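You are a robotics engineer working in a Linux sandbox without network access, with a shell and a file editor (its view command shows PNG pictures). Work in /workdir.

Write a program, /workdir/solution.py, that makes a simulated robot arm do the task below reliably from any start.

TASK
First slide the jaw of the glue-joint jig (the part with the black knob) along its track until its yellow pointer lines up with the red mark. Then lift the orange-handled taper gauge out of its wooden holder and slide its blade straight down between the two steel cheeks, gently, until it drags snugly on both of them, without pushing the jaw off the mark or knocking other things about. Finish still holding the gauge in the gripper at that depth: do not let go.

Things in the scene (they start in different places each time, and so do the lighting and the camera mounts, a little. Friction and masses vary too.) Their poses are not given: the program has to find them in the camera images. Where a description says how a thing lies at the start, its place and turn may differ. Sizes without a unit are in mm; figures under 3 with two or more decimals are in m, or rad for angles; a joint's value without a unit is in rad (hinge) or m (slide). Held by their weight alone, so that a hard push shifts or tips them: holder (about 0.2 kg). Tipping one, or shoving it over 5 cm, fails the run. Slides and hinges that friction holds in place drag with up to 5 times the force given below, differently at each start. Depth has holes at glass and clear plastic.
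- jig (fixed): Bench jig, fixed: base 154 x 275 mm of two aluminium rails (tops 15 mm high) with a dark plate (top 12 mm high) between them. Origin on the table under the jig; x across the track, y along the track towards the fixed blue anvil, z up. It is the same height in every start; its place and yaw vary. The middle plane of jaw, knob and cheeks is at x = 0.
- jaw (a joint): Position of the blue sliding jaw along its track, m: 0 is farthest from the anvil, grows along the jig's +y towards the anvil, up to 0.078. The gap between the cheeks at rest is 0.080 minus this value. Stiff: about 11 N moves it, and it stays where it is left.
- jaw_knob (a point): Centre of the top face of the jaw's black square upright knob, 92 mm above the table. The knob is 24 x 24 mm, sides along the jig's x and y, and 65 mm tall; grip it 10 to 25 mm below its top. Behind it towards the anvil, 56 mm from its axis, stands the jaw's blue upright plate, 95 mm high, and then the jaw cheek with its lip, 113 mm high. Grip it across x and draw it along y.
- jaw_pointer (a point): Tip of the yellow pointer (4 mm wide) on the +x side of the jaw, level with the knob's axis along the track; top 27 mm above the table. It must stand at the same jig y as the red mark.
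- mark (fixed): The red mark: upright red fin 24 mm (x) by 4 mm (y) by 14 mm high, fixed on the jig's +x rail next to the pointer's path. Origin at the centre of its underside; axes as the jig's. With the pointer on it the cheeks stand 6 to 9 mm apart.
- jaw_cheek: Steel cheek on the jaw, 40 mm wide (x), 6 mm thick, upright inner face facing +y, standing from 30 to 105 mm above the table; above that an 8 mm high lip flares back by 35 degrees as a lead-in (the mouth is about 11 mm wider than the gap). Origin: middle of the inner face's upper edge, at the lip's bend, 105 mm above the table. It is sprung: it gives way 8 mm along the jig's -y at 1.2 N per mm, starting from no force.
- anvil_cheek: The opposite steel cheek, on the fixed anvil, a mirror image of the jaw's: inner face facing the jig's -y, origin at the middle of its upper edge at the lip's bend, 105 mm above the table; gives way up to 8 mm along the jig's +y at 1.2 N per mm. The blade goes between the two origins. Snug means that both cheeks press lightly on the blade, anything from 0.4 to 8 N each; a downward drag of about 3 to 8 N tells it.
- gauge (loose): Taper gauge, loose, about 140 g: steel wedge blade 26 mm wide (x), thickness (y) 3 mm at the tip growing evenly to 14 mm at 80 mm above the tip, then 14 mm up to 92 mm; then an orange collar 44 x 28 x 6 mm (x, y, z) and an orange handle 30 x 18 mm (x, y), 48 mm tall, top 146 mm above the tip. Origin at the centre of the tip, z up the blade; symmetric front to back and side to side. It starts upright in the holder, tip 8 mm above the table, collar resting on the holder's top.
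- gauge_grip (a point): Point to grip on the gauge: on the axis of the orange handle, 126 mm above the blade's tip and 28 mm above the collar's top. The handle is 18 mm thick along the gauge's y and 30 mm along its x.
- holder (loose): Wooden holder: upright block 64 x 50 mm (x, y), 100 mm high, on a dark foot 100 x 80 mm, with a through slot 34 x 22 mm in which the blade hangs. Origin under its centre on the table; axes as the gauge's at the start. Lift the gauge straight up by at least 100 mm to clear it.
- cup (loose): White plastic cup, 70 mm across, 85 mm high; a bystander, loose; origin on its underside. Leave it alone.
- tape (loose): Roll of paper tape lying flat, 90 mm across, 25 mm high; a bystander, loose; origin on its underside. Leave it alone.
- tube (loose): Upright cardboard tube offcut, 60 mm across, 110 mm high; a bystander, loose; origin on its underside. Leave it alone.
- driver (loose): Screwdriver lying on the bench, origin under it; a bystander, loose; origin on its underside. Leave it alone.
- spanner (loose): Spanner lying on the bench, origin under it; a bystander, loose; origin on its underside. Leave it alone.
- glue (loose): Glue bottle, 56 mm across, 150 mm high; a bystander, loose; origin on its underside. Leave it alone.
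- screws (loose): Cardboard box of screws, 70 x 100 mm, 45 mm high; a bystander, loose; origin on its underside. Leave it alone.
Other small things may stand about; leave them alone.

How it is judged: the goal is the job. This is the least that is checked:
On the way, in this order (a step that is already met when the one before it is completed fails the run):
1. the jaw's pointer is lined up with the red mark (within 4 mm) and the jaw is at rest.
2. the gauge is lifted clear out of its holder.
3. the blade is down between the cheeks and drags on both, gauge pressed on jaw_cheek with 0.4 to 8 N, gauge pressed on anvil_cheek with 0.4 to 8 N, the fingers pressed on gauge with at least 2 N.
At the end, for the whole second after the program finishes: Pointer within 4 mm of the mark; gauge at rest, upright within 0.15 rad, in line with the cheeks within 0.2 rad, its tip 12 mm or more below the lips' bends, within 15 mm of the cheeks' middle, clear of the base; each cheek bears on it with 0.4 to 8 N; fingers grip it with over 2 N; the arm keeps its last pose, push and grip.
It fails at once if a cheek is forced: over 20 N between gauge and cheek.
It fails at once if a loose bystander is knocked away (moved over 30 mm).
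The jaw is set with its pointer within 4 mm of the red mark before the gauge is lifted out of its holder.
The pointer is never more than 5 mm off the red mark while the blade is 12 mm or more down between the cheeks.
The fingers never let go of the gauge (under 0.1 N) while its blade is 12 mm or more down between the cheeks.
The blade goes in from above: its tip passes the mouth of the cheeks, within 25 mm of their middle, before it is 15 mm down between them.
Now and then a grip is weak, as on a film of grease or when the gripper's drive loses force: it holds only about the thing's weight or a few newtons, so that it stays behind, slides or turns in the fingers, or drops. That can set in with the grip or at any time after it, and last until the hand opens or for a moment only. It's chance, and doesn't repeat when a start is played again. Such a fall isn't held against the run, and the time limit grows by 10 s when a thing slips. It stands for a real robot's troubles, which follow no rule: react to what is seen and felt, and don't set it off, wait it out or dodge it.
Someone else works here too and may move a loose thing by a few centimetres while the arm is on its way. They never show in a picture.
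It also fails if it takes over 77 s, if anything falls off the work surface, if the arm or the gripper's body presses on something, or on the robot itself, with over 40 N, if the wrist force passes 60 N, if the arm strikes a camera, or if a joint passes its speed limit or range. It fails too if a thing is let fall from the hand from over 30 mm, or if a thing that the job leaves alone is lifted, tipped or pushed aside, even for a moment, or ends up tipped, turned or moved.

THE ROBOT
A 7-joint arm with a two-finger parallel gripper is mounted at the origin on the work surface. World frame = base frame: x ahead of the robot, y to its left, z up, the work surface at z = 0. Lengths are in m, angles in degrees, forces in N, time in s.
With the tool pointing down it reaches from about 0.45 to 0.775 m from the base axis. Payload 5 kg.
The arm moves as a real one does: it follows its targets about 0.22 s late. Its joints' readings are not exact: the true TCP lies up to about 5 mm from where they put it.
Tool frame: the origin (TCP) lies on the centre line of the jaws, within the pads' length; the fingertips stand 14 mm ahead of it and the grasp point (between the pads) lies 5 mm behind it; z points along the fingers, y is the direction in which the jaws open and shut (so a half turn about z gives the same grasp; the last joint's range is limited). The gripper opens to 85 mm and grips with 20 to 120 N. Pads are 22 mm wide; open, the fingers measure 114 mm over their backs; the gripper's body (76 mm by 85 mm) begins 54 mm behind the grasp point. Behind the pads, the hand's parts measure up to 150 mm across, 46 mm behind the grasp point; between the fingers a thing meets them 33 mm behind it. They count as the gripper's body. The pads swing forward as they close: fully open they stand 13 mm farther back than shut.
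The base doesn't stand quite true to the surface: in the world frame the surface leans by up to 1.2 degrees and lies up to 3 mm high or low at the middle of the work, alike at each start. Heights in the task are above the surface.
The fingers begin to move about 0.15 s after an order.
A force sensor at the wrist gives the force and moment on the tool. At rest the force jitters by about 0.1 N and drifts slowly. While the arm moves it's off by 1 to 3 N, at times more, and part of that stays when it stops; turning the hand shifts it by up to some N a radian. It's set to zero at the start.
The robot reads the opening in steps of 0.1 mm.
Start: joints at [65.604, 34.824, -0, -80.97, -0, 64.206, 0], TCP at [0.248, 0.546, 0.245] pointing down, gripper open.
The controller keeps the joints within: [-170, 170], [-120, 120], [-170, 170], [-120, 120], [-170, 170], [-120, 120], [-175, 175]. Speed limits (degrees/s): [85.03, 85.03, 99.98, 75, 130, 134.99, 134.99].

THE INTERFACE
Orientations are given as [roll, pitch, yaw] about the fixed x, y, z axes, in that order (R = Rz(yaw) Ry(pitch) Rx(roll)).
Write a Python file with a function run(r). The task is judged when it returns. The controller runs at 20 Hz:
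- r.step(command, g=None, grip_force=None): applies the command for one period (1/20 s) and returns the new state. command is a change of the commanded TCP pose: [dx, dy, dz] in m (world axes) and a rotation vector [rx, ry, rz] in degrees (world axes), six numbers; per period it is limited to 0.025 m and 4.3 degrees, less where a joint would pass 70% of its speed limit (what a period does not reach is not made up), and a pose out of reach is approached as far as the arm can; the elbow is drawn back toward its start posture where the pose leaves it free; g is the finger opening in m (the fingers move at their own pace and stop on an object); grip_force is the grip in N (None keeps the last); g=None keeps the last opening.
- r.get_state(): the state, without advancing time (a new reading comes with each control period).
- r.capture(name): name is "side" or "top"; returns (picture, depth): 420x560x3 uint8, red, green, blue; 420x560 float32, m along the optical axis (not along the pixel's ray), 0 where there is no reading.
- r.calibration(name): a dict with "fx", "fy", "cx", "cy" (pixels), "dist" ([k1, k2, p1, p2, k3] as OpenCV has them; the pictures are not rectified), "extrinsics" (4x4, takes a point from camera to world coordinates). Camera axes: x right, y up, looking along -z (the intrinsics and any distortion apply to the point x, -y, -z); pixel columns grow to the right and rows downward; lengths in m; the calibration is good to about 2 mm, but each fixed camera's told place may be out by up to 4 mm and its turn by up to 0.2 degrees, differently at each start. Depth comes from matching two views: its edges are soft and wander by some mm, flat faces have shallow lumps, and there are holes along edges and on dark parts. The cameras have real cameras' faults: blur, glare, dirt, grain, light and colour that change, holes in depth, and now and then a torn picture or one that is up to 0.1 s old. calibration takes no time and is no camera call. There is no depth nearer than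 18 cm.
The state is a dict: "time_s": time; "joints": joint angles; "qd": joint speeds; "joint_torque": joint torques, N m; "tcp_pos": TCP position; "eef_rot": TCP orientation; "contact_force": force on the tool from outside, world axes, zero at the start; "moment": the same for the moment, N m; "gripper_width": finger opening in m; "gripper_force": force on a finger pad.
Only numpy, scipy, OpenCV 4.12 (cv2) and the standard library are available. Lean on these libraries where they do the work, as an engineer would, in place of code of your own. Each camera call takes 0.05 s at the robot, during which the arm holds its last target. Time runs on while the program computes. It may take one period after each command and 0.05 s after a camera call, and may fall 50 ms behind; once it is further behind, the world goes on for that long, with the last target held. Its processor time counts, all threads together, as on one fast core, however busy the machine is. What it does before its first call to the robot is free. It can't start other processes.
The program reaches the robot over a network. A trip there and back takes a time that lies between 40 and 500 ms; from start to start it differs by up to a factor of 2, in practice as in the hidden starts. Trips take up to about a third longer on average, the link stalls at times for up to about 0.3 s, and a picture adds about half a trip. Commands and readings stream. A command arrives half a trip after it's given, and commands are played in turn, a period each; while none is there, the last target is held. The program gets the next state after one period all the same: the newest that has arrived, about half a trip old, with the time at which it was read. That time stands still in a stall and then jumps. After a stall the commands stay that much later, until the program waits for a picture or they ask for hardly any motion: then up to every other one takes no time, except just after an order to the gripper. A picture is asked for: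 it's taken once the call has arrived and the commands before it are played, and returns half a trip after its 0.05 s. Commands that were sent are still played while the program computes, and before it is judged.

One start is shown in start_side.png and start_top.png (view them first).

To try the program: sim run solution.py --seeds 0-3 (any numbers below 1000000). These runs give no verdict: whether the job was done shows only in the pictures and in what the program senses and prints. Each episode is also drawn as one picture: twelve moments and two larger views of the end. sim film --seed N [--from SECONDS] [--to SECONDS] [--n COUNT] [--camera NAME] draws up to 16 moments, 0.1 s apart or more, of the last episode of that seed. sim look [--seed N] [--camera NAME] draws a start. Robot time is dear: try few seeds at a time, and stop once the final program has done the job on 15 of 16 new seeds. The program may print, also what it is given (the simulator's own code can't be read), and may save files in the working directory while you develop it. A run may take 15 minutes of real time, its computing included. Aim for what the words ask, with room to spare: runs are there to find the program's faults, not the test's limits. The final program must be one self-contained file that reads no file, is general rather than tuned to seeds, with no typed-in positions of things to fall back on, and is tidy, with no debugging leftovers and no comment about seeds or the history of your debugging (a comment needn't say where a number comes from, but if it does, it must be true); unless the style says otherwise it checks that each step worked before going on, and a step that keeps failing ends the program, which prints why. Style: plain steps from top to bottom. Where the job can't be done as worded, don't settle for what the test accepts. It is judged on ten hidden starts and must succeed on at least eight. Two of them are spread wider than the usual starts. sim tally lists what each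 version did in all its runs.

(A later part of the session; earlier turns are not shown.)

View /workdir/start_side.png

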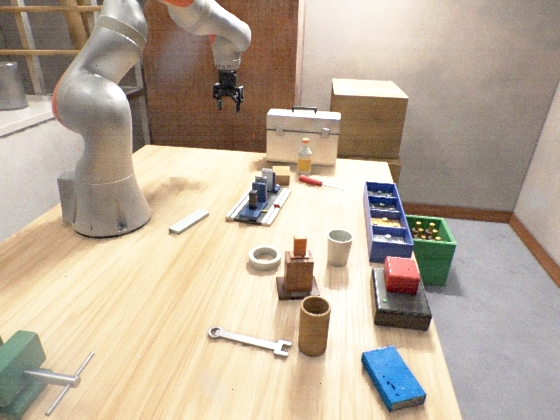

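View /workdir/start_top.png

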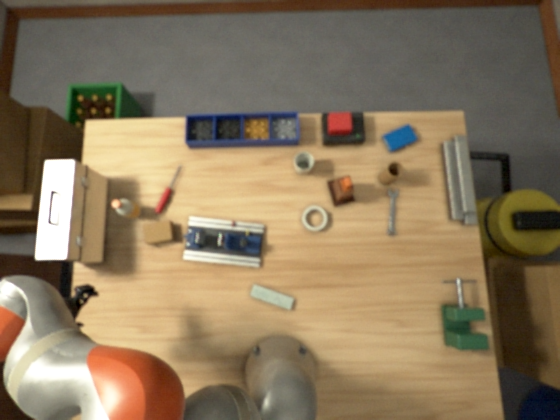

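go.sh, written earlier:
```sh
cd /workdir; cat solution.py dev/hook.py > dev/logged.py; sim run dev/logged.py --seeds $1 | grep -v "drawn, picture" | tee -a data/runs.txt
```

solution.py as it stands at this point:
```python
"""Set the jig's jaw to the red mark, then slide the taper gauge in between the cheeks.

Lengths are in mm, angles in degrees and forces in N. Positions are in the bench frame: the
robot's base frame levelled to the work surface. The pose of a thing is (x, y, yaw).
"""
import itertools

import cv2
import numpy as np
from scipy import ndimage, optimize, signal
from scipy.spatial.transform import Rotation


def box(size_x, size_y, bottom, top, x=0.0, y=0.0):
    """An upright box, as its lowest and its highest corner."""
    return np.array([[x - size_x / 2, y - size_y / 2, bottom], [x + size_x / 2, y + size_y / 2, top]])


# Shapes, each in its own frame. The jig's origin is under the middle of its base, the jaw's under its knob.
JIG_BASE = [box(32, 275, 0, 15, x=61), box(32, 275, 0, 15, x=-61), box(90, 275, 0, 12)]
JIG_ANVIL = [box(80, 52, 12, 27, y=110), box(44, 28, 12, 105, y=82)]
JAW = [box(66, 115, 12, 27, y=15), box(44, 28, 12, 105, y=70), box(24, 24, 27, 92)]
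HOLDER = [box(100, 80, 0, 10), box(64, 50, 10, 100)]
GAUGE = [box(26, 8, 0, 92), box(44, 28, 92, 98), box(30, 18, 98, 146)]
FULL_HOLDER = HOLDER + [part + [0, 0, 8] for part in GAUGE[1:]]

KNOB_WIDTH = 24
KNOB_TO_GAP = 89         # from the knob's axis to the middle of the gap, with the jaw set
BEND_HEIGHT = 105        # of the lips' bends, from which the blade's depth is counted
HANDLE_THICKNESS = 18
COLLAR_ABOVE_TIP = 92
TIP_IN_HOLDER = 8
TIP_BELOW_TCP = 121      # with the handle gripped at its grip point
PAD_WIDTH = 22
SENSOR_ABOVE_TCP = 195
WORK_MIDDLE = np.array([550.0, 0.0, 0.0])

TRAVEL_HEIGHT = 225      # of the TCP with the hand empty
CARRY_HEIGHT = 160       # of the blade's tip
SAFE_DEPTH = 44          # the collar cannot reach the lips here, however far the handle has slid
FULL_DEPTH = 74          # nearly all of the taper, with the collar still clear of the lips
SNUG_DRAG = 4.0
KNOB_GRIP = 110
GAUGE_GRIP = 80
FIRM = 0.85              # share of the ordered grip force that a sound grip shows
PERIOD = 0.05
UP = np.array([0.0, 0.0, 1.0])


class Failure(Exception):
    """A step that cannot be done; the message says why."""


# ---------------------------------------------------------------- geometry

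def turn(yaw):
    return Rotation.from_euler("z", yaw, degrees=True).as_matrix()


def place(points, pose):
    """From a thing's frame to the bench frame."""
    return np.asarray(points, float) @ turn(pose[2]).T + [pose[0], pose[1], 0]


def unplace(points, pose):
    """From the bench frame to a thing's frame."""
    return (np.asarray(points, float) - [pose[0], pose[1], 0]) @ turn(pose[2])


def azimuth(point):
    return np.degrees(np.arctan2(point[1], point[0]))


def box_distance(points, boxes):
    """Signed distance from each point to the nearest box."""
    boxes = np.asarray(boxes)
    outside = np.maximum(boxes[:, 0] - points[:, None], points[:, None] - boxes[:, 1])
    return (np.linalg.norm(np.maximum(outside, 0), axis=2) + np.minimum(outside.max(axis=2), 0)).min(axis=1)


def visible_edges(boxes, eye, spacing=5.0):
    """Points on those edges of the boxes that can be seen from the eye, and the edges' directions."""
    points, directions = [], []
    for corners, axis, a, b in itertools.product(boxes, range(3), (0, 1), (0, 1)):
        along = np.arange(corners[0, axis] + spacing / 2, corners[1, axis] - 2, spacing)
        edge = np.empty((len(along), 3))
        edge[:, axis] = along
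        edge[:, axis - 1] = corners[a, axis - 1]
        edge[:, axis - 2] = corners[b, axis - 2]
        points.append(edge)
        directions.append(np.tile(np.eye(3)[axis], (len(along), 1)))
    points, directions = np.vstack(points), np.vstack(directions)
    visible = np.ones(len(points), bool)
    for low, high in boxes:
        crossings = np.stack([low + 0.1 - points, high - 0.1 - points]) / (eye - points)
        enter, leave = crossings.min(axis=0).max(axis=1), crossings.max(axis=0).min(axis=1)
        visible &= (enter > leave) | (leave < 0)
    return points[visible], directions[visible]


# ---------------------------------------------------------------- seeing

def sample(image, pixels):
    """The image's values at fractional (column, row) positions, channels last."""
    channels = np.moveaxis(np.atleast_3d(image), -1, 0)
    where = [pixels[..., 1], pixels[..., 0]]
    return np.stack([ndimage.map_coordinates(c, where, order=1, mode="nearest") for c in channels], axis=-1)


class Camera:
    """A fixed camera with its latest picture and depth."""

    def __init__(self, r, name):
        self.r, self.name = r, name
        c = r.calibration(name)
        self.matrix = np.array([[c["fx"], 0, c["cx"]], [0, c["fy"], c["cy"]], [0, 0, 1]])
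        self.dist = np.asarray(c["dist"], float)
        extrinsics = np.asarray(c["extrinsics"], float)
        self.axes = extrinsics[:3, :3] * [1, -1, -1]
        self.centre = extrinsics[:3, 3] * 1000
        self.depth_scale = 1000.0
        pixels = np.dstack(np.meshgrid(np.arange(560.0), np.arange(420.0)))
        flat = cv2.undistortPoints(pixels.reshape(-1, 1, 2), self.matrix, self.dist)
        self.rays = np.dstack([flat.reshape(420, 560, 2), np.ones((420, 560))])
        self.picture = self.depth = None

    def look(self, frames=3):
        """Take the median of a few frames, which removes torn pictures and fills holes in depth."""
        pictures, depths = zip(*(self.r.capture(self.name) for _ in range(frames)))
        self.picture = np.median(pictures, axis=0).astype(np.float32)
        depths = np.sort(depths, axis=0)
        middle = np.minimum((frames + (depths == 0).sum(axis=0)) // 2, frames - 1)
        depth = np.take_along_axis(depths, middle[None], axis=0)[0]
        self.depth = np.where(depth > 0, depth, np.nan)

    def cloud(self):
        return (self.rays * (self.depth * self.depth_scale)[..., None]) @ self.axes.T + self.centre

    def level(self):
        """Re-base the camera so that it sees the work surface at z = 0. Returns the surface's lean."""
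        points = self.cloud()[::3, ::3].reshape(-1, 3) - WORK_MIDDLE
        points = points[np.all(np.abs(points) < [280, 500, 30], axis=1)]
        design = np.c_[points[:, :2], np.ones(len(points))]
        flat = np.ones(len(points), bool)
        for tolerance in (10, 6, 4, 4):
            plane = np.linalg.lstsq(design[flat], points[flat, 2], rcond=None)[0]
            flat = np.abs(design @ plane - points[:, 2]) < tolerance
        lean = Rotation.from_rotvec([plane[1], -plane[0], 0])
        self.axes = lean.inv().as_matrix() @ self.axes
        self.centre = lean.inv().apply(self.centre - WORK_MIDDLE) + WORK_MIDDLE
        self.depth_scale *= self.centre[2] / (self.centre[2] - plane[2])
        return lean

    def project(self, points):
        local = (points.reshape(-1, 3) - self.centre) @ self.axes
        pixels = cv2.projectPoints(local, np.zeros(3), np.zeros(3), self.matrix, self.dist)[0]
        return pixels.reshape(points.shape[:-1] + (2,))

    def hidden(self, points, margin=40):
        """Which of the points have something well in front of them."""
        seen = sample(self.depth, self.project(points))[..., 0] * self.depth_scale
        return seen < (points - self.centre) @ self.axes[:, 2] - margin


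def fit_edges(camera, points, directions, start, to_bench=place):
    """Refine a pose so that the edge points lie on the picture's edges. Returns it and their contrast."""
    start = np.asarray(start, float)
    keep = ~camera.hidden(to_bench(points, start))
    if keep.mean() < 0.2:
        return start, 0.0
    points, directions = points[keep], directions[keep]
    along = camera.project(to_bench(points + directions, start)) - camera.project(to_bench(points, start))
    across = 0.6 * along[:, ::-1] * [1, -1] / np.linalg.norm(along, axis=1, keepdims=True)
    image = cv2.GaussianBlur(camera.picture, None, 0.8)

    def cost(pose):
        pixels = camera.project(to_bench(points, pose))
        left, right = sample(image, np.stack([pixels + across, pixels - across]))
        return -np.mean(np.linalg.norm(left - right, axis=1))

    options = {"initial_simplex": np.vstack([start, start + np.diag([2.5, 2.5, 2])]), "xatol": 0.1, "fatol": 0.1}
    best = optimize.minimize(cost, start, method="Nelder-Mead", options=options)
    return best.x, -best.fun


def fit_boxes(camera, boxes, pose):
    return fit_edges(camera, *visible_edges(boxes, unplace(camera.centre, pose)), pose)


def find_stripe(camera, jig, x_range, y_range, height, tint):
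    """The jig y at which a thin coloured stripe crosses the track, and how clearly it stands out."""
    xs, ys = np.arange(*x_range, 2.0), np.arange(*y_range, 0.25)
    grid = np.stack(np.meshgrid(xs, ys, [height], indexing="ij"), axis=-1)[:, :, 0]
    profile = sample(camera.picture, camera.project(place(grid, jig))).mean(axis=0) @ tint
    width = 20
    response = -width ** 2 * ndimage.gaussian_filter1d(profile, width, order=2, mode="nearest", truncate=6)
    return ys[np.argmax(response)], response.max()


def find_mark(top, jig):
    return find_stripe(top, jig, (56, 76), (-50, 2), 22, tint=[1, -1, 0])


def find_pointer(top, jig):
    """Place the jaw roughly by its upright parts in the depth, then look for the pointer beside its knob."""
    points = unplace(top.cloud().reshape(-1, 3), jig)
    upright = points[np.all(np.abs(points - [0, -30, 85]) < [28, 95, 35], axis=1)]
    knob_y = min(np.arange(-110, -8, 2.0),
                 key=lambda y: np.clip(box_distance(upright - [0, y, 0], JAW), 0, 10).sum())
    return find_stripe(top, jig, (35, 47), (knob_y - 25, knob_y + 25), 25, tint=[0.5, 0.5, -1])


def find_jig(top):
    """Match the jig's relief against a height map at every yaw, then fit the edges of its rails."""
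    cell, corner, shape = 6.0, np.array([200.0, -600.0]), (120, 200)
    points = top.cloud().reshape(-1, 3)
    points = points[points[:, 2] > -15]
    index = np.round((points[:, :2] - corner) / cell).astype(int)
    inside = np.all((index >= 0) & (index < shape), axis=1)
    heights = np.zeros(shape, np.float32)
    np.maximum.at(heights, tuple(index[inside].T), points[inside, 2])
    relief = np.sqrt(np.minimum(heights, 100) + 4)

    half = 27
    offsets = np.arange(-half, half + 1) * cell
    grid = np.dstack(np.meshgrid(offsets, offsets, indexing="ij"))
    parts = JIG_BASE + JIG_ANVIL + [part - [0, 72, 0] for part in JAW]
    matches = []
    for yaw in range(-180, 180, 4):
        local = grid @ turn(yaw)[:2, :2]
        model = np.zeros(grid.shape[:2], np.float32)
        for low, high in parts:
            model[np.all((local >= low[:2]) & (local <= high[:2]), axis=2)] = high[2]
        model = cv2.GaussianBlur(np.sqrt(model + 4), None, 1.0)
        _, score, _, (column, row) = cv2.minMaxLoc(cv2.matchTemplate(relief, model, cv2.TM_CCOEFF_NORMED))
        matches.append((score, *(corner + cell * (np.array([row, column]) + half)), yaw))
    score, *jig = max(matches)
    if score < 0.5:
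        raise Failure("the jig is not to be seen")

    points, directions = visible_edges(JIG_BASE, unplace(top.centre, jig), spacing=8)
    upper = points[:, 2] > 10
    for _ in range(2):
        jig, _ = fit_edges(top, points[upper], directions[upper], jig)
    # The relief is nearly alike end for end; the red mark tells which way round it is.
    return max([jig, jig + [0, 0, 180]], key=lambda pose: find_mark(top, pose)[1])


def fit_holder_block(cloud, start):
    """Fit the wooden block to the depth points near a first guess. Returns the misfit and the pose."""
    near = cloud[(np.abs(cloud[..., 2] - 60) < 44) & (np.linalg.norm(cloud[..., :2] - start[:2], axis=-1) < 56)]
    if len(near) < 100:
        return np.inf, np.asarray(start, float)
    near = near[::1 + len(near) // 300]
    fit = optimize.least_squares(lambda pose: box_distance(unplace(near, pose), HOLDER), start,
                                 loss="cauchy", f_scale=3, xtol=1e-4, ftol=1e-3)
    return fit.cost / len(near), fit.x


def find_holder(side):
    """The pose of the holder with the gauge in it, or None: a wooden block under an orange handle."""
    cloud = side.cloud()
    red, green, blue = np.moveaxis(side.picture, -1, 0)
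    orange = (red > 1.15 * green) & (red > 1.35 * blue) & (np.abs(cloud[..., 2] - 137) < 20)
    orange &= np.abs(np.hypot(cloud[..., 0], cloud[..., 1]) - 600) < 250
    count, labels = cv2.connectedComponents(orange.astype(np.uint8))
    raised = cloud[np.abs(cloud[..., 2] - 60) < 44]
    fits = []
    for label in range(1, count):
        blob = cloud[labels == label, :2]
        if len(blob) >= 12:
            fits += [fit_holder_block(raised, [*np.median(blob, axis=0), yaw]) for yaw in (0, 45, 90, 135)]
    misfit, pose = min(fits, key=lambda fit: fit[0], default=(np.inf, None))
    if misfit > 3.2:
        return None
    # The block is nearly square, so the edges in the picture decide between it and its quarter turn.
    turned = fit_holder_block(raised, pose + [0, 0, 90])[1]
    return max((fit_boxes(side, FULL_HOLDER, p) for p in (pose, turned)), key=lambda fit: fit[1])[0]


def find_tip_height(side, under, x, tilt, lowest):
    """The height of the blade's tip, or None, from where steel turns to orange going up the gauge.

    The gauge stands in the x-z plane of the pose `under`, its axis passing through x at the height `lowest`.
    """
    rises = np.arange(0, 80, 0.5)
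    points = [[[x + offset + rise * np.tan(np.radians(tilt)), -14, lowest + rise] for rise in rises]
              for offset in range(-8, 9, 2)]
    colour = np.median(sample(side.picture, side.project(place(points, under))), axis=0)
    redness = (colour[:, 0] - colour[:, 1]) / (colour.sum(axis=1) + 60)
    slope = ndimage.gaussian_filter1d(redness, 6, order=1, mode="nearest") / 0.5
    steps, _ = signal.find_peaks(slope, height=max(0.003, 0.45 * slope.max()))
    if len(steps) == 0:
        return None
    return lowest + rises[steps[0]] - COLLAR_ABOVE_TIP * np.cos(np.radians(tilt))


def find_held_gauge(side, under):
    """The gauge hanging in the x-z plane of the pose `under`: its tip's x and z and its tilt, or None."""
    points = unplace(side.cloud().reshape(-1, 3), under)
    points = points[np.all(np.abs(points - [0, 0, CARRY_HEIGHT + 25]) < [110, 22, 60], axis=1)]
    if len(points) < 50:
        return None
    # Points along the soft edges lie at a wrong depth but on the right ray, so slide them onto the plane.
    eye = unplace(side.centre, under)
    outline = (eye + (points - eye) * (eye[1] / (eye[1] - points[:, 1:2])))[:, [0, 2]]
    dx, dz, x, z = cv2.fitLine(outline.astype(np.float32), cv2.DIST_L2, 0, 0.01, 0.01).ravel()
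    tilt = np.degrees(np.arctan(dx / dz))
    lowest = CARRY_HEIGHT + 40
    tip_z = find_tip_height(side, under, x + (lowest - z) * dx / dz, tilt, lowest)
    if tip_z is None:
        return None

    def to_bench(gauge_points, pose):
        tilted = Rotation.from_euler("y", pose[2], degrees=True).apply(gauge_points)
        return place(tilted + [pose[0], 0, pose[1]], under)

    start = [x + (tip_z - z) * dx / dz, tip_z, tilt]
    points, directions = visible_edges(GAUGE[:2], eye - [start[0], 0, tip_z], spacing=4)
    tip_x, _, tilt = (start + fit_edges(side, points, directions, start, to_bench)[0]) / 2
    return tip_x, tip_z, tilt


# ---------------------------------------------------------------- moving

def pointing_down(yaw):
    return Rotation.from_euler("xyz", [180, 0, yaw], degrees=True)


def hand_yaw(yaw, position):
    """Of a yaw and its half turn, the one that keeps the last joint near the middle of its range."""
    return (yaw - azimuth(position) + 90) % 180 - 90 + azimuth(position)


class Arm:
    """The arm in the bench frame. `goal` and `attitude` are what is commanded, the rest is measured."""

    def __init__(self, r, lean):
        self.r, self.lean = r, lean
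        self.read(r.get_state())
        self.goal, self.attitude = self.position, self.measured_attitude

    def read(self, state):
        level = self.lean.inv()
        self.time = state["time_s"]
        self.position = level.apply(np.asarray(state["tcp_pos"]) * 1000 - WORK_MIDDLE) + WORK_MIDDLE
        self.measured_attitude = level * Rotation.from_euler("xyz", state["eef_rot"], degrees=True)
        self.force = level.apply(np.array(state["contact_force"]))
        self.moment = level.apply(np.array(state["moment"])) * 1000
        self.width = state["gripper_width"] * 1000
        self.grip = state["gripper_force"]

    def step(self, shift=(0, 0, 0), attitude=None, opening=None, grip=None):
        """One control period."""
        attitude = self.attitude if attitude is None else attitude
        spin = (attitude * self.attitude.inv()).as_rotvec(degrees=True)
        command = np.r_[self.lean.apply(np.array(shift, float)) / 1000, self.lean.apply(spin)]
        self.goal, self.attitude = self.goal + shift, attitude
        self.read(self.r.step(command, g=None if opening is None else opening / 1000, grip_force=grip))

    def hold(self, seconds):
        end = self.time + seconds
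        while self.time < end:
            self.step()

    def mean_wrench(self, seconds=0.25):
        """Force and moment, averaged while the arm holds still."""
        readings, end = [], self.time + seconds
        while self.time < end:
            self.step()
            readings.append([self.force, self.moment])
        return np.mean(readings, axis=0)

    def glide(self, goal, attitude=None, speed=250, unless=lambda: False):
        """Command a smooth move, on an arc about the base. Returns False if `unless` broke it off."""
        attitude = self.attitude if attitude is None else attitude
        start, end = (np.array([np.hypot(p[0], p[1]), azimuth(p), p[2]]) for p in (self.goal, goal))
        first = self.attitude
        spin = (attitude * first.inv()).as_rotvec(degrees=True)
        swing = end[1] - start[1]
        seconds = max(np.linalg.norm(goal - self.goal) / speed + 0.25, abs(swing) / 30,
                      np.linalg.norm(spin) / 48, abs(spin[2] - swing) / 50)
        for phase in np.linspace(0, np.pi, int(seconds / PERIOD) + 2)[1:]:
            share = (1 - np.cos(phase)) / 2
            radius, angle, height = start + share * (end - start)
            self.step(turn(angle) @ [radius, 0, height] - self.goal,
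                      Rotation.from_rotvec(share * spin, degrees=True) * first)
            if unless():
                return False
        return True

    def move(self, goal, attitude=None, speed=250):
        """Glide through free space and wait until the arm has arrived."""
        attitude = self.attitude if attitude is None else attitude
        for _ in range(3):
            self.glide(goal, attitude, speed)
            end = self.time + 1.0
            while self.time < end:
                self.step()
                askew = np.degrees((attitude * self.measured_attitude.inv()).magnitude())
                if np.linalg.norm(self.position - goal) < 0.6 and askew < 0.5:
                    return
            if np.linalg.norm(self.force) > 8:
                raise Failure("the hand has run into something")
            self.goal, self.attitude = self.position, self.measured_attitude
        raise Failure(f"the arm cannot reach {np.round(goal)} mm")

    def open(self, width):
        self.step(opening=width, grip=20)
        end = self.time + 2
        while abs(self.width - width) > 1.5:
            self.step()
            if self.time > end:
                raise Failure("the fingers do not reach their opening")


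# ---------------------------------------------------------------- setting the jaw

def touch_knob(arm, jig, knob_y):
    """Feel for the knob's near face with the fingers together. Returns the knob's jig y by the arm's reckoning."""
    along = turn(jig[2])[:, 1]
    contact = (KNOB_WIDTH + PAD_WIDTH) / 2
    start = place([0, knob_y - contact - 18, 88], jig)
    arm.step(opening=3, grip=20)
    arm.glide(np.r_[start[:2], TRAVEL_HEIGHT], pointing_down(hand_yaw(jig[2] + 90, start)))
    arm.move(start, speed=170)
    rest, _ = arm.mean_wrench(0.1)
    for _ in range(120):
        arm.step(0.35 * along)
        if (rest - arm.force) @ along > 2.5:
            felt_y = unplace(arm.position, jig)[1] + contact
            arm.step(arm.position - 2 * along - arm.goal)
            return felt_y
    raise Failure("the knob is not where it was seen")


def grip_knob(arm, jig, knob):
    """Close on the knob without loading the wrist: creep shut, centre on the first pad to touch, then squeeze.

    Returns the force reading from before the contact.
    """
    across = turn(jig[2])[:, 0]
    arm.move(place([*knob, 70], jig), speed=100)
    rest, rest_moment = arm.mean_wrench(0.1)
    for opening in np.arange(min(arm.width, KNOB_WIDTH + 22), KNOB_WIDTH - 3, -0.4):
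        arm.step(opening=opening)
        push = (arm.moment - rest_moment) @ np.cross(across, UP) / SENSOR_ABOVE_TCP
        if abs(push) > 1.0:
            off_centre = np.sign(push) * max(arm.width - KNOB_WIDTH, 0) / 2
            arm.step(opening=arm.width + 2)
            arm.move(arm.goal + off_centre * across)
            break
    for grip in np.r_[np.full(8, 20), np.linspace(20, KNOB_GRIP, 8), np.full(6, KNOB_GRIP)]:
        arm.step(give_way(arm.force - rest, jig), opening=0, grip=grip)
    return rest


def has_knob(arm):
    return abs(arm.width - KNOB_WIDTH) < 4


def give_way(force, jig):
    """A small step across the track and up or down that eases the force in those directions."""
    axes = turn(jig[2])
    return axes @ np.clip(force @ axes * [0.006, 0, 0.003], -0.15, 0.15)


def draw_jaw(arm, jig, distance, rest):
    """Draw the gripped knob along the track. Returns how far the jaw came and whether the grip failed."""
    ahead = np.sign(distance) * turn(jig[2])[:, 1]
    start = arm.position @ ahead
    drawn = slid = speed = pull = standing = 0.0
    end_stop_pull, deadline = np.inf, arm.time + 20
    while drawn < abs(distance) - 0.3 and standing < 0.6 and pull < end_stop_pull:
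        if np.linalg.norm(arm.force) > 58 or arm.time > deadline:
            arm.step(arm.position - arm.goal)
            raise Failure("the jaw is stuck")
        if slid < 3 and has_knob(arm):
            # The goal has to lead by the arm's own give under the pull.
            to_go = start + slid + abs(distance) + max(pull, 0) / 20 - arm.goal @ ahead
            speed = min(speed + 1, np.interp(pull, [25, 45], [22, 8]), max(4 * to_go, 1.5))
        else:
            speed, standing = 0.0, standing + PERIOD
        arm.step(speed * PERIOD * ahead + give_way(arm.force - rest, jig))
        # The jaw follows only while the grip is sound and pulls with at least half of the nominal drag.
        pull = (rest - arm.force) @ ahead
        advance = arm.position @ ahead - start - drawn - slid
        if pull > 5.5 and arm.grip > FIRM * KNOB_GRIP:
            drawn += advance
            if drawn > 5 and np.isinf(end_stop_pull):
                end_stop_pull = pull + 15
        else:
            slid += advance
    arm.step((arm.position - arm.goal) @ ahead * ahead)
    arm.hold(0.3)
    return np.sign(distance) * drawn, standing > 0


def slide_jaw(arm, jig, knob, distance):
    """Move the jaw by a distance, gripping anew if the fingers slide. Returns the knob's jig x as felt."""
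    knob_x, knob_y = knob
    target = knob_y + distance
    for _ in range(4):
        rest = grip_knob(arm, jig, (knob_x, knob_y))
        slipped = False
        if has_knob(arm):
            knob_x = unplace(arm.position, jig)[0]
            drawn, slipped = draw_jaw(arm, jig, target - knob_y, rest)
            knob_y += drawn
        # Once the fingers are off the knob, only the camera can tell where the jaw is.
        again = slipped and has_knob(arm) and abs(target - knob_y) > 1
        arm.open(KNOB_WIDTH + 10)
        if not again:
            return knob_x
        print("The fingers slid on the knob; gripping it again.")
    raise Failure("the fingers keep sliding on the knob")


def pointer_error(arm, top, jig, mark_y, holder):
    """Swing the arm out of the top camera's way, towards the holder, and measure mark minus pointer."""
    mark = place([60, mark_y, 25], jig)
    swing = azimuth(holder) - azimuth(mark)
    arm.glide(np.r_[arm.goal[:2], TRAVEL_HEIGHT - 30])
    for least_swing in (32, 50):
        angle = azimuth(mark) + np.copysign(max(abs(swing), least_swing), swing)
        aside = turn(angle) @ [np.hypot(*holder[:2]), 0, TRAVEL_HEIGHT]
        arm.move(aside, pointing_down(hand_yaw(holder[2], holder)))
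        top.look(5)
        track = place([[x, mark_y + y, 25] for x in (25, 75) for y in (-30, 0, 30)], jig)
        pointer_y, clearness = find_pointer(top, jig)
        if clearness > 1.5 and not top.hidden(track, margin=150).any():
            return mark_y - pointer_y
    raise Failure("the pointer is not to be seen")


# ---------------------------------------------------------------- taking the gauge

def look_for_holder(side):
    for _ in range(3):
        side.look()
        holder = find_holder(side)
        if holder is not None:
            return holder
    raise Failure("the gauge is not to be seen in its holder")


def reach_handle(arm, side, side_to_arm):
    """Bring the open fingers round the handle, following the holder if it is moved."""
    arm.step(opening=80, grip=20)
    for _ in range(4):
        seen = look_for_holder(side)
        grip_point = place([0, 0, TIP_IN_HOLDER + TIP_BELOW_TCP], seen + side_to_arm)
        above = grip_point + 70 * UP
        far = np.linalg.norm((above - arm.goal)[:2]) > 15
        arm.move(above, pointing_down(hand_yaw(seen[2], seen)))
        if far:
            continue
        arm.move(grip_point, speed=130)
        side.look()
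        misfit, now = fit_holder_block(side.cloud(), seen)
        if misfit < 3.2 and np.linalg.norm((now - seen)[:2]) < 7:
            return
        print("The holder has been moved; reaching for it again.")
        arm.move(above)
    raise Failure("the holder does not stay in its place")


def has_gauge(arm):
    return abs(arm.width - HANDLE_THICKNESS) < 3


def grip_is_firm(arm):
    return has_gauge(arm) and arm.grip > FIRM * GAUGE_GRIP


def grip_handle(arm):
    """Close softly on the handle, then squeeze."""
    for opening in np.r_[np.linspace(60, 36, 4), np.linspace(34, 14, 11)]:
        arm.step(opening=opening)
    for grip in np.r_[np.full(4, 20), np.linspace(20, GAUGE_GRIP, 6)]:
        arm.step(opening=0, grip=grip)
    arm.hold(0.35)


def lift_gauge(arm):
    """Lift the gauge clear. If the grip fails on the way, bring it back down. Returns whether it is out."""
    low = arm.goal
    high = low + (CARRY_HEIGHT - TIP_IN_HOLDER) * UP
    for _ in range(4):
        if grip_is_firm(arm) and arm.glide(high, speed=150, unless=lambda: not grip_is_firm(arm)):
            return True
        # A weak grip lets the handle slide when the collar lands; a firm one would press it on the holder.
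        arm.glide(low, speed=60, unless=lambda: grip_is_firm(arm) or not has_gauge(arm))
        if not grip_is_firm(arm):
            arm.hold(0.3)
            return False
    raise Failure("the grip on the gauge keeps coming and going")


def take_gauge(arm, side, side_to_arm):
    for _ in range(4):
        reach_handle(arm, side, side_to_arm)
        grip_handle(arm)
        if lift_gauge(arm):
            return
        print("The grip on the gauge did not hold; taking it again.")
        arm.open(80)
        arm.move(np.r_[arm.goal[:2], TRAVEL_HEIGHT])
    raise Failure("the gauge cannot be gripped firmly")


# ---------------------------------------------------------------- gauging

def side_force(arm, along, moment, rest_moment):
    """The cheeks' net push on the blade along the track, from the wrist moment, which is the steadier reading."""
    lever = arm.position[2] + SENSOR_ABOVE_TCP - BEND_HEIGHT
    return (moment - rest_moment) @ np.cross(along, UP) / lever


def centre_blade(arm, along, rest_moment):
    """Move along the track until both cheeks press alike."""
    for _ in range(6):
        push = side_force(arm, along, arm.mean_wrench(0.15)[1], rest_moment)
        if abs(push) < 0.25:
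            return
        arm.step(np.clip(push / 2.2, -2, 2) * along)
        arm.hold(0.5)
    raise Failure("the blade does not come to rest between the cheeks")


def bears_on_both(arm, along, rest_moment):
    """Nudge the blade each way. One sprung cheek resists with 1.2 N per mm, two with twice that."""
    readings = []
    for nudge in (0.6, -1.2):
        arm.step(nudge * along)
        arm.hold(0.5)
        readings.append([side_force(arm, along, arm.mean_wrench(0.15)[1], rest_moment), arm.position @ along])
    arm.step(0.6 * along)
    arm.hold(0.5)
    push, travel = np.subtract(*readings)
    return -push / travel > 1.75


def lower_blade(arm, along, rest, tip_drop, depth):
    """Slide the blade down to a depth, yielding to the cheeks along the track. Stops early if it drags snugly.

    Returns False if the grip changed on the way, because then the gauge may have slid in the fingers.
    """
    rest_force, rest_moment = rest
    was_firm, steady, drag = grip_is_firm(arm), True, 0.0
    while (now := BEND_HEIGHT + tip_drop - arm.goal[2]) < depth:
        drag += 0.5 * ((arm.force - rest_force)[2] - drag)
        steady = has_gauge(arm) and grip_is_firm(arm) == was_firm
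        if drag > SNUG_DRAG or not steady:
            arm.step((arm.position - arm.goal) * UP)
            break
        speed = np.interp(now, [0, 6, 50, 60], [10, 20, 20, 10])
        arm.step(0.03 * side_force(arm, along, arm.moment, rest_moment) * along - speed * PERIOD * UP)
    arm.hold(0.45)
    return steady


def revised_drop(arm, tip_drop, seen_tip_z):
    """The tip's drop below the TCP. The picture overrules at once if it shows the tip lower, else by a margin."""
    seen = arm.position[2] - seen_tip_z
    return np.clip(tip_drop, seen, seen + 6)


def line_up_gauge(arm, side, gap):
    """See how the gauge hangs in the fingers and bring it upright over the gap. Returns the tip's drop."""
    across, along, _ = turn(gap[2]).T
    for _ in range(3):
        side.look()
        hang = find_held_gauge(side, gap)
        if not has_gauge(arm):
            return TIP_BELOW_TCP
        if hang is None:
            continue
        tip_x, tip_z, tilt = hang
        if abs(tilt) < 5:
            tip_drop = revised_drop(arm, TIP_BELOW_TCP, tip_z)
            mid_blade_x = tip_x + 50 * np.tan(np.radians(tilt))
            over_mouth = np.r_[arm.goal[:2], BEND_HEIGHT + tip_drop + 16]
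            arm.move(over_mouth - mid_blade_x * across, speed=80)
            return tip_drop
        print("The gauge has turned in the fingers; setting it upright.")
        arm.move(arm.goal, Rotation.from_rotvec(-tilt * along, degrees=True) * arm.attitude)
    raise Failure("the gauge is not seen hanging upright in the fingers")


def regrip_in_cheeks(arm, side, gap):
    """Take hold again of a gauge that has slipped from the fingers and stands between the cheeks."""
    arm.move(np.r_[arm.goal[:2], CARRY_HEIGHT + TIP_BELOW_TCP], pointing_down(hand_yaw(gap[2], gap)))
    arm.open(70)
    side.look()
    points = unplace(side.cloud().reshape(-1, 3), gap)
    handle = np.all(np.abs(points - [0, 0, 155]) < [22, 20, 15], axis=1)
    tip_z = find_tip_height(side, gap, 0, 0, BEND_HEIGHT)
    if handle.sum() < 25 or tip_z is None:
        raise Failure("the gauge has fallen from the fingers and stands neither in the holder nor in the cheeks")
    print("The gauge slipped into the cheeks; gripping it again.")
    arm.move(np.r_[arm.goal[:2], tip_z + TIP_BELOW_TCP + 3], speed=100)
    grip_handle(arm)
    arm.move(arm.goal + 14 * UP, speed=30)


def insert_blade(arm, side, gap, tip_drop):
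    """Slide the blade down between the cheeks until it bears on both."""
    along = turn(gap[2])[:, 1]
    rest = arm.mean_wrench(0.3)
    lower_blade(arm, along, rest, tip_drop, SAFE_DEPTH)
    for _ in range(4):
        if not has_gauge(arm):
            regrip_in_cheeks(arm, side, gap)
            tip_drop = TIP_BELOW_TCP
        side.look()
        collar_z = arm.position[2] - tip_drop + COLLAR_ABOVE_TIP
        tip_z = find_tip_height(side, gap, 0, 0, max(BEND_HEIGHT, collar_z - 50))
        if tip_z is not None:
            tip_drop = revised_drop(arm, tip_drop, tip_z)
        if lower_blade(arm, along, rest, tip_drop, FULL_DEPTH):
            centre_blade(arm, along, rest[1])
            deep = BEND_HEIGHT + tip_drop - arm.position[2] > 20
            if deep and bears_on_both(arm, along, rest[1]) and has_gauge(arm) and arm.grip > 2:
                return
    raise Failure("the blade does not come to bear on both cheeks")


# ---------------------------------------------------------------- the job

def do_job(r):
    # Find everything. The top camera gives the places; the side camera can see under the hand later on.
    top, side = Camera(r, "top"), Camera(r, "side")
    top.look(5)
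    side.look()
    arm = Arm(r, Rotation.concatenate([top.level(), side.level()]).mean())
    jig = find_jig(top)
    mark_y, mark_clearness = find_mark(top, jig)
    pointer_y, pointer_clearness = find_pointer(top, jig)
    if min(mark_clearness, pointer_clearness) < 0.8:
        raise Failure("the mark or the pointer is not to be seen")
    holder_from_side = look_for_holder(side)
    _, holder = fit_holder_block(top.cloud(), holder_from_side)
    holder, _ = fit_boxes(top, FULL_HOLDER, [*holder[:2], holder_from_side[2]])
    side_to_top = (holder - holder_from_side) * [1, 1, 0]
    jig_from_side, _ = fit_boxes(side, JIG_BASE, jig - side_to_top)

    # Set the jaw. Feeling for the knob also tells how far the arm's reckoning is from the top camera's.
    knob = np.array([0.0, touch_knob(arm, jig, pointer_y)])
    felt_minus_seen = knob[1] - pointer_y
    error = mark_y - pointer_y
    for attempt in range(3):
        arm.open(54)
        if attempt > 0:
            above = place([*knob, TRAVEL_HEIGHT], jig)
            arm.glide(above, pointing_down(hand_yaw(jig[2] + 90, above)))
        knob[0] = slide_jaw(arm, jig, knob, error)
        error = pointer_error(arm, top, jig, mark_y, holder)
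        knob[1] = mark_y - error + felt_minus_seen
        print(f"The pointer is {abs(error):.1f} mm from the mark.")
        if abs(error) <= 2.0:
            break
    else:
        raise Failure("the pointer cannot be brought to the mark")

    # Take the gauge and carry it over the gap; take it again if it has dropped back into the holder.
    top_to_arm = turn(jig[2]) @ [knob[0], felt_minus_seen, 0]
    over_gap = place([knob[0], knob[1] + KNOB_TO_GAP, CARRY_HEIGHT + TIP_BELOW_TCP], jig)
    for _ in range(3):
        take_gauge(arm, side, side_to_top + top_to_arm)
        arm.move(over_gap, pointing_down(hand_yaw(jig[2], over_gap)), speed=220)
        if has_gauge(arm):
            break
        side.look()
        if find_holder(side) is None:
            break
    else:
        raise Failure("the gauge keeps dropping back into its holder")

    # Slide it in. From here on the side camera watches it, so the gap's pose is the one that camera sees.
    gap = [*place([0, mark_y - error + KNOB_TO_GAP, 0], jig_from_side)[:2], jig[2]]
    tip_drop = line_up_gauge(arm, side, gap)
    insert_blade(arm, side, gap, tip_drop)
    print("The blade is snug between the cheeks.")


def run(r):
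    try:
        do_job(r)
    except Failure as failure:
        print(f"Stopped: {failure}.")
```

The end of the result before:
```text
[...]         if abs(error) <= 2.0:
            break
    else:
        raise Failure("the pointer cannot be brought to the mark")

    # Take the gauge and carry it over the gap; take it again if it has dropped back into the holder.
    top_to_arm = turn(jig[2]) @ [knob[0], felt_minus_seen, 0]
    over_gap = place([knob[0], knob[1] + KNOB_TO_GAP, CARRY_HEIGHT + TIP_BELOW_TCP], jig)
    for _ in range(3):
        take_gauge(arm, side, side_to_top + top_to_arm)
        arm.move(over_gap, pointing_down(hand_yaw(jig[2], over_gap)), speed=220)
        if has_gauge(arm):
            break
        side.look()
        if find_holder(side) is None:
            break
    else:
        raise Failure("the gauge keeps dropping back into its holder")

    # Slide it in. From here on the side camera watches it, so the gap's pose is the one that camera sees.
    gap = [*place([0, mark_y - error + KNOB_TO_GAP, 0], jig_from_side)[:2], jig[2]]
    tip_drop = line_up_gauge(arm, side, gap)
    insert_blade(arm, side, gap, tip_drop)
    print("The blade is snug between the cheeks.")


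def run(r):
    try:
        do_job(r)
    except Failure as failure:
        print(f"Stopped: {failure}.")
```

```bash
cd /workdir; python3 - <<'E'
import re
s=open('solution.py').read()
def rep(a,b):
    global s
    assert s.count(a)==1,a
    s=s.replace(a,b)
def between(a,b,new):
    global s
    i=s.index(a);j=s.index(b,i);s=s[:i]+new+s[j:]
between("def pointing_down","class Arm","")
rep('''def turn(yaw):
    return Rotation.from_euler("z", yaw, degrees=True).as_matrix()
''','''def about_z(yaw):
    return Rotation.from_euler("z", yaw, degrees=True)


def turn(yaw):
    """The axes of a thing with this yaw, as columns."""
    return about_z(yaw).as_matrix()
''')
between("    def glide(","            if unless():",'''    def pointing_down(self, yaw, position):
        """The attitude with this yaw or its half turn, whichever is nearer and leaves the last joint room."""
        now = azimuth(self.attitude.apply([1, 0, 0]) @ turn(azimuth(self.goal)))
        least = (yaw - azimuth(position) + 90) % 180 - 90
        twist = min((t for t in (least - 180, least, least + 180) if abs(t) < 130), key=lambda t: abs(t - now))
        return Rotation.from_euler("xyz", [180, 0, azimuth(position) + twist], degrees=True)

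    def glide(self, goal, attitude=None, speed=250, unless=lambda: False):
        """Command a smooth move, on an arc about the base. Returns False if `unless` broke it off."""
        attitude = self.attitude if attitude is None else attitude
        start, end = (np.array([np.hypot(p[0], p[1]), azimuth(p), p[2]]) for p in (self.goal, goal))
        # The hand's turn is taken relative to the arm's swing, so the last joint goes the short way.
        first, last = about_z(-start[1]) * self.attitude, about_z(-end[1]) * attitude
        twist = (last * first.inv()).as_rotvec(degrees=True)
        swing = end[1] - start[1]
        seconds = max(np.linalg.norm(goal - self.goal) / speed + 0.25, abs(swing) / 30,
                      np.linalg.norm(twist) / 50, np.linalg.norm(twist + swing * UP) / 48)
        for phase in np.linspace(0, np.pi, int(seconds / PERIOD) + 2)[1:]:
            share = (1 - np.cos(phase)) / 2
            radius, angle, height = start + share * (end - start)
            self.step(turn(angle) @ [radius, 0, height] - self.goal,
                      about_z(angle) * Rotation.from_rotvec(share * twist, degrees=True) * first)
''')
s,n=re.subn(r"pointing_down\(hand_yaw\((.*?), (\w+)\)\)",r"arm.pointing_down(\1, \2)",s);print(n)
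rep('''    points = [[[x + offset + rise * np.tan(np.radians(tilt)), -14, lowest + rise] for rise in rises]
''','''    collar_face = 14 * np.sign(unplace(side.centre, under)[1])
    points = [[[x + offset + rise * np.tan(np.radians(tilt)), collar_face, lowest + rise] for rise in rises]
''')
rep('''def bears_on_both(arm, along, rest_moment):
    """Nudge the blade each way. One sprung cheek resists with 1.2 N per mm, two with twice that."""''','''def side_stiffness(arm, along, rest_moment):
    """Nudge the blade each way along the track and measure the resistance, in N per mm."""''')
rep("    return -push / travel > 1.75","    return -push / travel")
rep("SNUG_DRAG = 4.0\n","SNUG_DRAG = 4.0\nCHEEK_STIFFNESS = 1.2    # N per mm\n")
rep("np.clip(push / 2.2, -2, 2)","np.clip(push / (2 * CHEEK_STIFFNESS), -2, 2)")
between("        if lower_blade(arm, along, rest, tip_drop, FULL_DEPTH):","    raise Failure(\"the blade does not come to bear",'''        if not lower_blade(arm, along, rest, tip_drop, FULL_DEPTH):
            continue
        drag = (arm.mean_wrench(0.15)[0] - rest[0])[2]
        depth = BEND_HEIGHT + tip_drop - arm.position[2]
        centre_blade(arm, along, rest[1])
        # Only with both sprung cheeks bearing on it does the blade resist with more than one spring.
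        stiffness = side_stiffness(arm, along, rest[1])
        if depth > 20 and stiffness > 1.5 * CHEEK_STIFFNESS and has_gauge(arm) and arm.grip > 2:
            print(f"The blade is snug on both cheeks: {depth:.0f} mm down, drag {drag:.1f} N, "
                  f"side stiffness {stiffness:.1f} N/mm, grip {arm.grip:.0f} N.")
            return
''')
rep('''    print("The blade is snug between the cheeks.")\n''','')
rep('''            tip_drop = revised_drop(arm, TIP_BELOW_TCP, tip_z)
''','''            tip_drop = revised_drop(arm, TIP_BELOW_TCP, tip_z)
            if tip_drop > TIP_BELOW_TCP + 7:
                print(f"The gauge hangs {tip_drop - TIP_BELOW_TCP:.0f} mm low in the fingers; allowing for it.")
''')
rep("def take_gauge(arm, side, side_to_arm):\n",'def take_gauge(arm, side, side_to_arm):\n    """Grip the gauge and lift it out of its holder, starting over if the grip does not hold."""\n')
open('solution.py','w').write(s)
for f in('dev/hook.py','dev/summ.py'):
    h=open(f).read().replace('bears_on_both','side_stiffness');open(f,'w').write(h)
E
awk 'length>120' solution.py; time bash dev/go.sh 20-25 | cut -c1-900; python3 dev/summ.py 6
```

```text
6
seed 20: ran (46.38 s, 0.29 s of it while the program computed)
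  peaks (forces smoothed over 0.04 s; joint_speed as a share of its limit): {'wrist_N': 12.27, 'joint_speed': 0.42}
  printed:
    [1.2 find_jig [508.1 103.    0.5]] [1.2 find_pointer [-54.2  11.1]] [1.7 find_holder [ 474.6 -428.2  -37.1]] [9.2 touch_knob -53.32039535596573] [17.9 draw_jaw [27.  0.]] [18.2 slide_jaw 2.752431795491641] [22.8 find_pointer [-27.2  11.7]] [22.8 pointer_error 0.25] The pointer is 0.2 mm from the mark.
    [23.4 find_holder [ 474.6 -428.3  -37.1]] [29.2 lift_gauge True] [33.2 find_tip_height 153.77154541015625] [33.2 find_held_gauge [ -5.5 153.8   2.6]] [33.2 revised_drop 127.17985957800727] [34.3 line_up_gauge 127.17985957800727] [39.1 lower_blade True] [39.7 find_tip_height 60.0] [39.7 revised_drop 128.5815918700838] [42.5 lower_blade True] [44.7 side_stiffness 2.154585218939901] The blade is snug on both cheeks: 74 mm down, drag 1.2 N, side stiffness 2.2 N/mm, grip 78 N.
    /workdir/data/r_346846.pkl
seed 21: ran (45.64 s, 0.27 s of it while the program computed)
  peaks (forces smoothed over 0.04 s; joint_speed as a share of its limit): {'wrist_N': 12.51, 'joint_speed': 0.47}
  printed:
    [1.1 find_jig [467.2 148.3 -11.8]] [1.1 find_pointer [-91.8  10.4]] [1.5 find_holder [ 620.4 -346.6   14.4]] [7.8 touch_knob -98.3616369344858] [18.8 draw_jaw [69.  0.]] [19.2 slide_jaw -0.5153692543475908] [23.2 find_pointer [-22.    9.8]] [23.2 pointer_error -0.5] The pointer is 0.5 mm from the mark.
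    [23.7 find_holder [ 620.2 -346.4   14.3]] [29.1 lift_gauge True] [32.7 find_tip_height 157.7591094970703] [32.7 find_held_gauge [ -7.  157.8   2.5]] [32.7 revised_drop 123.20002908613577] [33.8 line_up_gauge 123.20002908613577] [38.5 lower_blade True] [38.9 find_tip_height 60.0] [38.9 revised_drop 123.94366471922558] [41.7 lower_blade True] [44.0 side_stiffness 2.1297062868384335] The blade is snug on both cheeks: 74 mm down, drag 2.1 N, side stiffness 2.1 N/mm, grip 78 N.
    /workdir/data/r_346537.pkl
seed 22: ran (46.59 s, 0.29 s of it while the program computed)
  peaks (forces smoothed over 0.04 s; joint_speed as a share of its limit): {'wrist_N': 15.55, 'joint_speed': 0.54}
  printed:
    [1.1 find_jig [491.   91.    4.4]] [1.1 find_pointer [-60.    8.6]] [1.6 find_holder [ 570.8 -268.7  -18.2]] [9.7 touch_knob -60.85387186458931] [19.9 draw_jaw [36.  0.]] [20.2 slide_jaw 2.443805221778613] [24.3 find_pointer [-22.8  10.3]] [24.3 pointer_error -1.0] The pointer is 1.0 mm from the mark.
    [24.8 find_holder [ 570.8 -268.8  161.8]] [30.2 lift_gauge True] [33.5 find_tip_height 159.50067901611328] [33.5 find_held_gauge [ -0.2 159.5  -0.4]] [33.5 revised_drop 121.449740519834] [34.6 line_up_gauge 121.449740519834] [39.4 lower_blade True] [39.8 find_tip_height 60.0] [39.8 revised_drop 122.302376698785] [42.6 lower_blade True] [44.9 side_stiffness 2.1456033849434544] The blade is snug on both cheeks: 74 mm down, drag 2.7 N, side stiffness 2.1 N/mm, grip 78 N.
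    /workdir/data/r_320556.pkl
seed 23: ran (47.44 s, 0.29 s of it while the program computed)
  peaks (forces smoothed over 0.04 s; joint_speed as a share of its limit): {'wrist_N': 14.72, 'joint_speed': 0.41}
  printed:
    [1.1 find_jig [564.6  70.5 -11.3]] [1.1 find_pointer [-87.8   6.2]] [1.6 find_holder [ 585.4 -340.5  154.8]] [9.6 touch_knob -86.44770268167802] [20.7 draw_jaw [64.2  0. ]] [21.0 slide_jaw 1.2977685214102537] [25.1 find_pointer [-22.2   7.7]] [25.1 pointer_error -1.0] The pointer is 1.0 mm from the mark.
    [25.6 find_holder [ 585.3 -340.5  154.9]] [31.1 lift_gauge True] [34.3 find_tip_height 157.5736541748047] [34.3 find_held_gauge [ -3.2 157.6   2. ]] [34.3 revised_drop 123.36746309887212] [35.4 line_up_gauge 123.36746309887212] [40.2 lower_blade True] [40.6 find_tip_height 65.5] [40.6 revised_drop 123.36746309887212] [43.5 lower_blade True] [45.8 side_stiffness 2.0810373035424714] The blade is snug on both cheeks: 74 mm down, drag 3.1 N, side stiffness 2.1 N/mm, grip 78 N.
    /workdir/data/r_337503.pkl
seed 24: ran (43.24 s, 0.38 s of it while the program computed)
  peaks (forces smoothed over 0.04 s; joint_speed as a share of its limit): {'wrist_N': 12.24, 'joint_speed': 0.42}
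  printed:
    [1.2 find_jig [452.5 137.6   0.3]] [1.2 find_pointer [-94.2  11.6]] [1.6 find_holder [ 454.9 -182.5   15.5]] [7.8 touch_knob -101.99916438848106] [17.6 draw_jaw [68.5  0. ]] [17.9 slide_jaw 5.754651474688547] [21.5 find_pointer [-25.8  11.1]] [21.5 pointer_error 0.25] The pointer is 0.2 mm from the mark.
    [22.0 find_holder [ 454.6 -182.1   15.8]] [27.4 lift_gauge True] [30.2 find_tip_height 155.506591796875] [30.2 find_held_gauge [ -1.9 155.5   0.5]] [30.2 revised_drop 125.43410107052068] [31.3 line_up_gauge 125.43410107052068] [36.0 lower_blade True] [36.4 find_tip_height 62.0] [36.4 revised_drop 125.43410107052068] [39.2 lower_blade True] [41.6 side_stiffness 2.1595783344105635] The blade is snug on both cheeks: 74 mm down, drag 1.8 N, side stiffness 2.2 N/mm, grip 78 N.
    /workdir/data/r_337558.pkl
seed 25: ran (44.93 s, 0.26 s of it while the program computed)
  peaks (forces smoothed over 0.04 s; joint_speed as a share of its limit): {'wrist_N': 12.4, 'joint_speed': 0.37}
  printed:
    [1.0 find_jig [446.8 -80.5  -3.6]] [1.0 find_pointer [-63.    8.6]] [1.5 find_holder [ 412.2 -405.    17.2]] [9.2 touch_knob -66.14951834773386] [18.3 draw_jaw [35.5  0. ]] [18.6 slide_jaw 4.137948116435627] [21.9 find_pointer [-26.5   9.2]] [21.9 pointer_error -0.75] The pointer is 0.8 mm from the mark.
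    [22.4 find_holder [ 412.3 -405.2   17.2]] [27.6 lift_gauge True] [31.7 find_tip_height 158.73902130126953] [31.7 find_held_gauge [ -4.2 158.7   2.7]] [31.7 revised_drop 122.20307248328447] [32.8 line_up_gauge 122.20307248328447] [37.6 lower_blade True] [38.2 find_tip_height 59.5] [38.2 revised_drop 124.0474450552561] [40.9 lower_blade True] [43.3 side_stiffness 2.085907657301271] The blade is snug on both cheeks: 74 mm down, drag 1.0 N, side stiffness 2.1 N/mm, grip 78 N.
    /workdir/data/r_322637.pkl
6 run
20 r_346846.pkl t=45 drag 12 peaks  | gap-knob 89.6 maxFy 1.2 endFy -0.02 k 2.19 dragz 1.1 kindepth 67 grip 78 F~2.1
21 r_346537.pkl t=44 drag 12 peaks :13 | gap-knob 87.9 maxFy 1.3 endFy 0.01 k 2.15 dragz 2.1 kindepth 71 grip 78 F~3.8
22 r_320556.pkl t=45 drag 12 peaks grip_knob:16 draw_jaw:14 slide_jaw:17 | gap-knob 88.3 maxFy 1.3 endFy -0.11 k 2.19 dragz 2.5 kindepth 73 grip 78 F~4.6
23 r_337503.pkl t=46 drag 12 peaks grip_knob:14 | gap-knob 87.8 maxFy 1.5 endFy -0.06 k 2.10 dragz 2.8 kindepth 72 grip 78 F~4.5
24 r_337558.pkl t=42 drag 12 peaks  | gap-knob 89.3 maxFy 1.2 endFy -0.01 k 2.18 dragz 1.7 kindepth 70 grip 78 F~2.8
25 r_322637.pkl t=43 drag 12 peaks  | gap-knob 89.6 maxFy 1.2 endFy 0.09 k 2.10 dragz 0.8 kindepth 71 grip 78 F~2.7

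real	3m31.333s
user	0m0.052s
sys	0m0.018s
```

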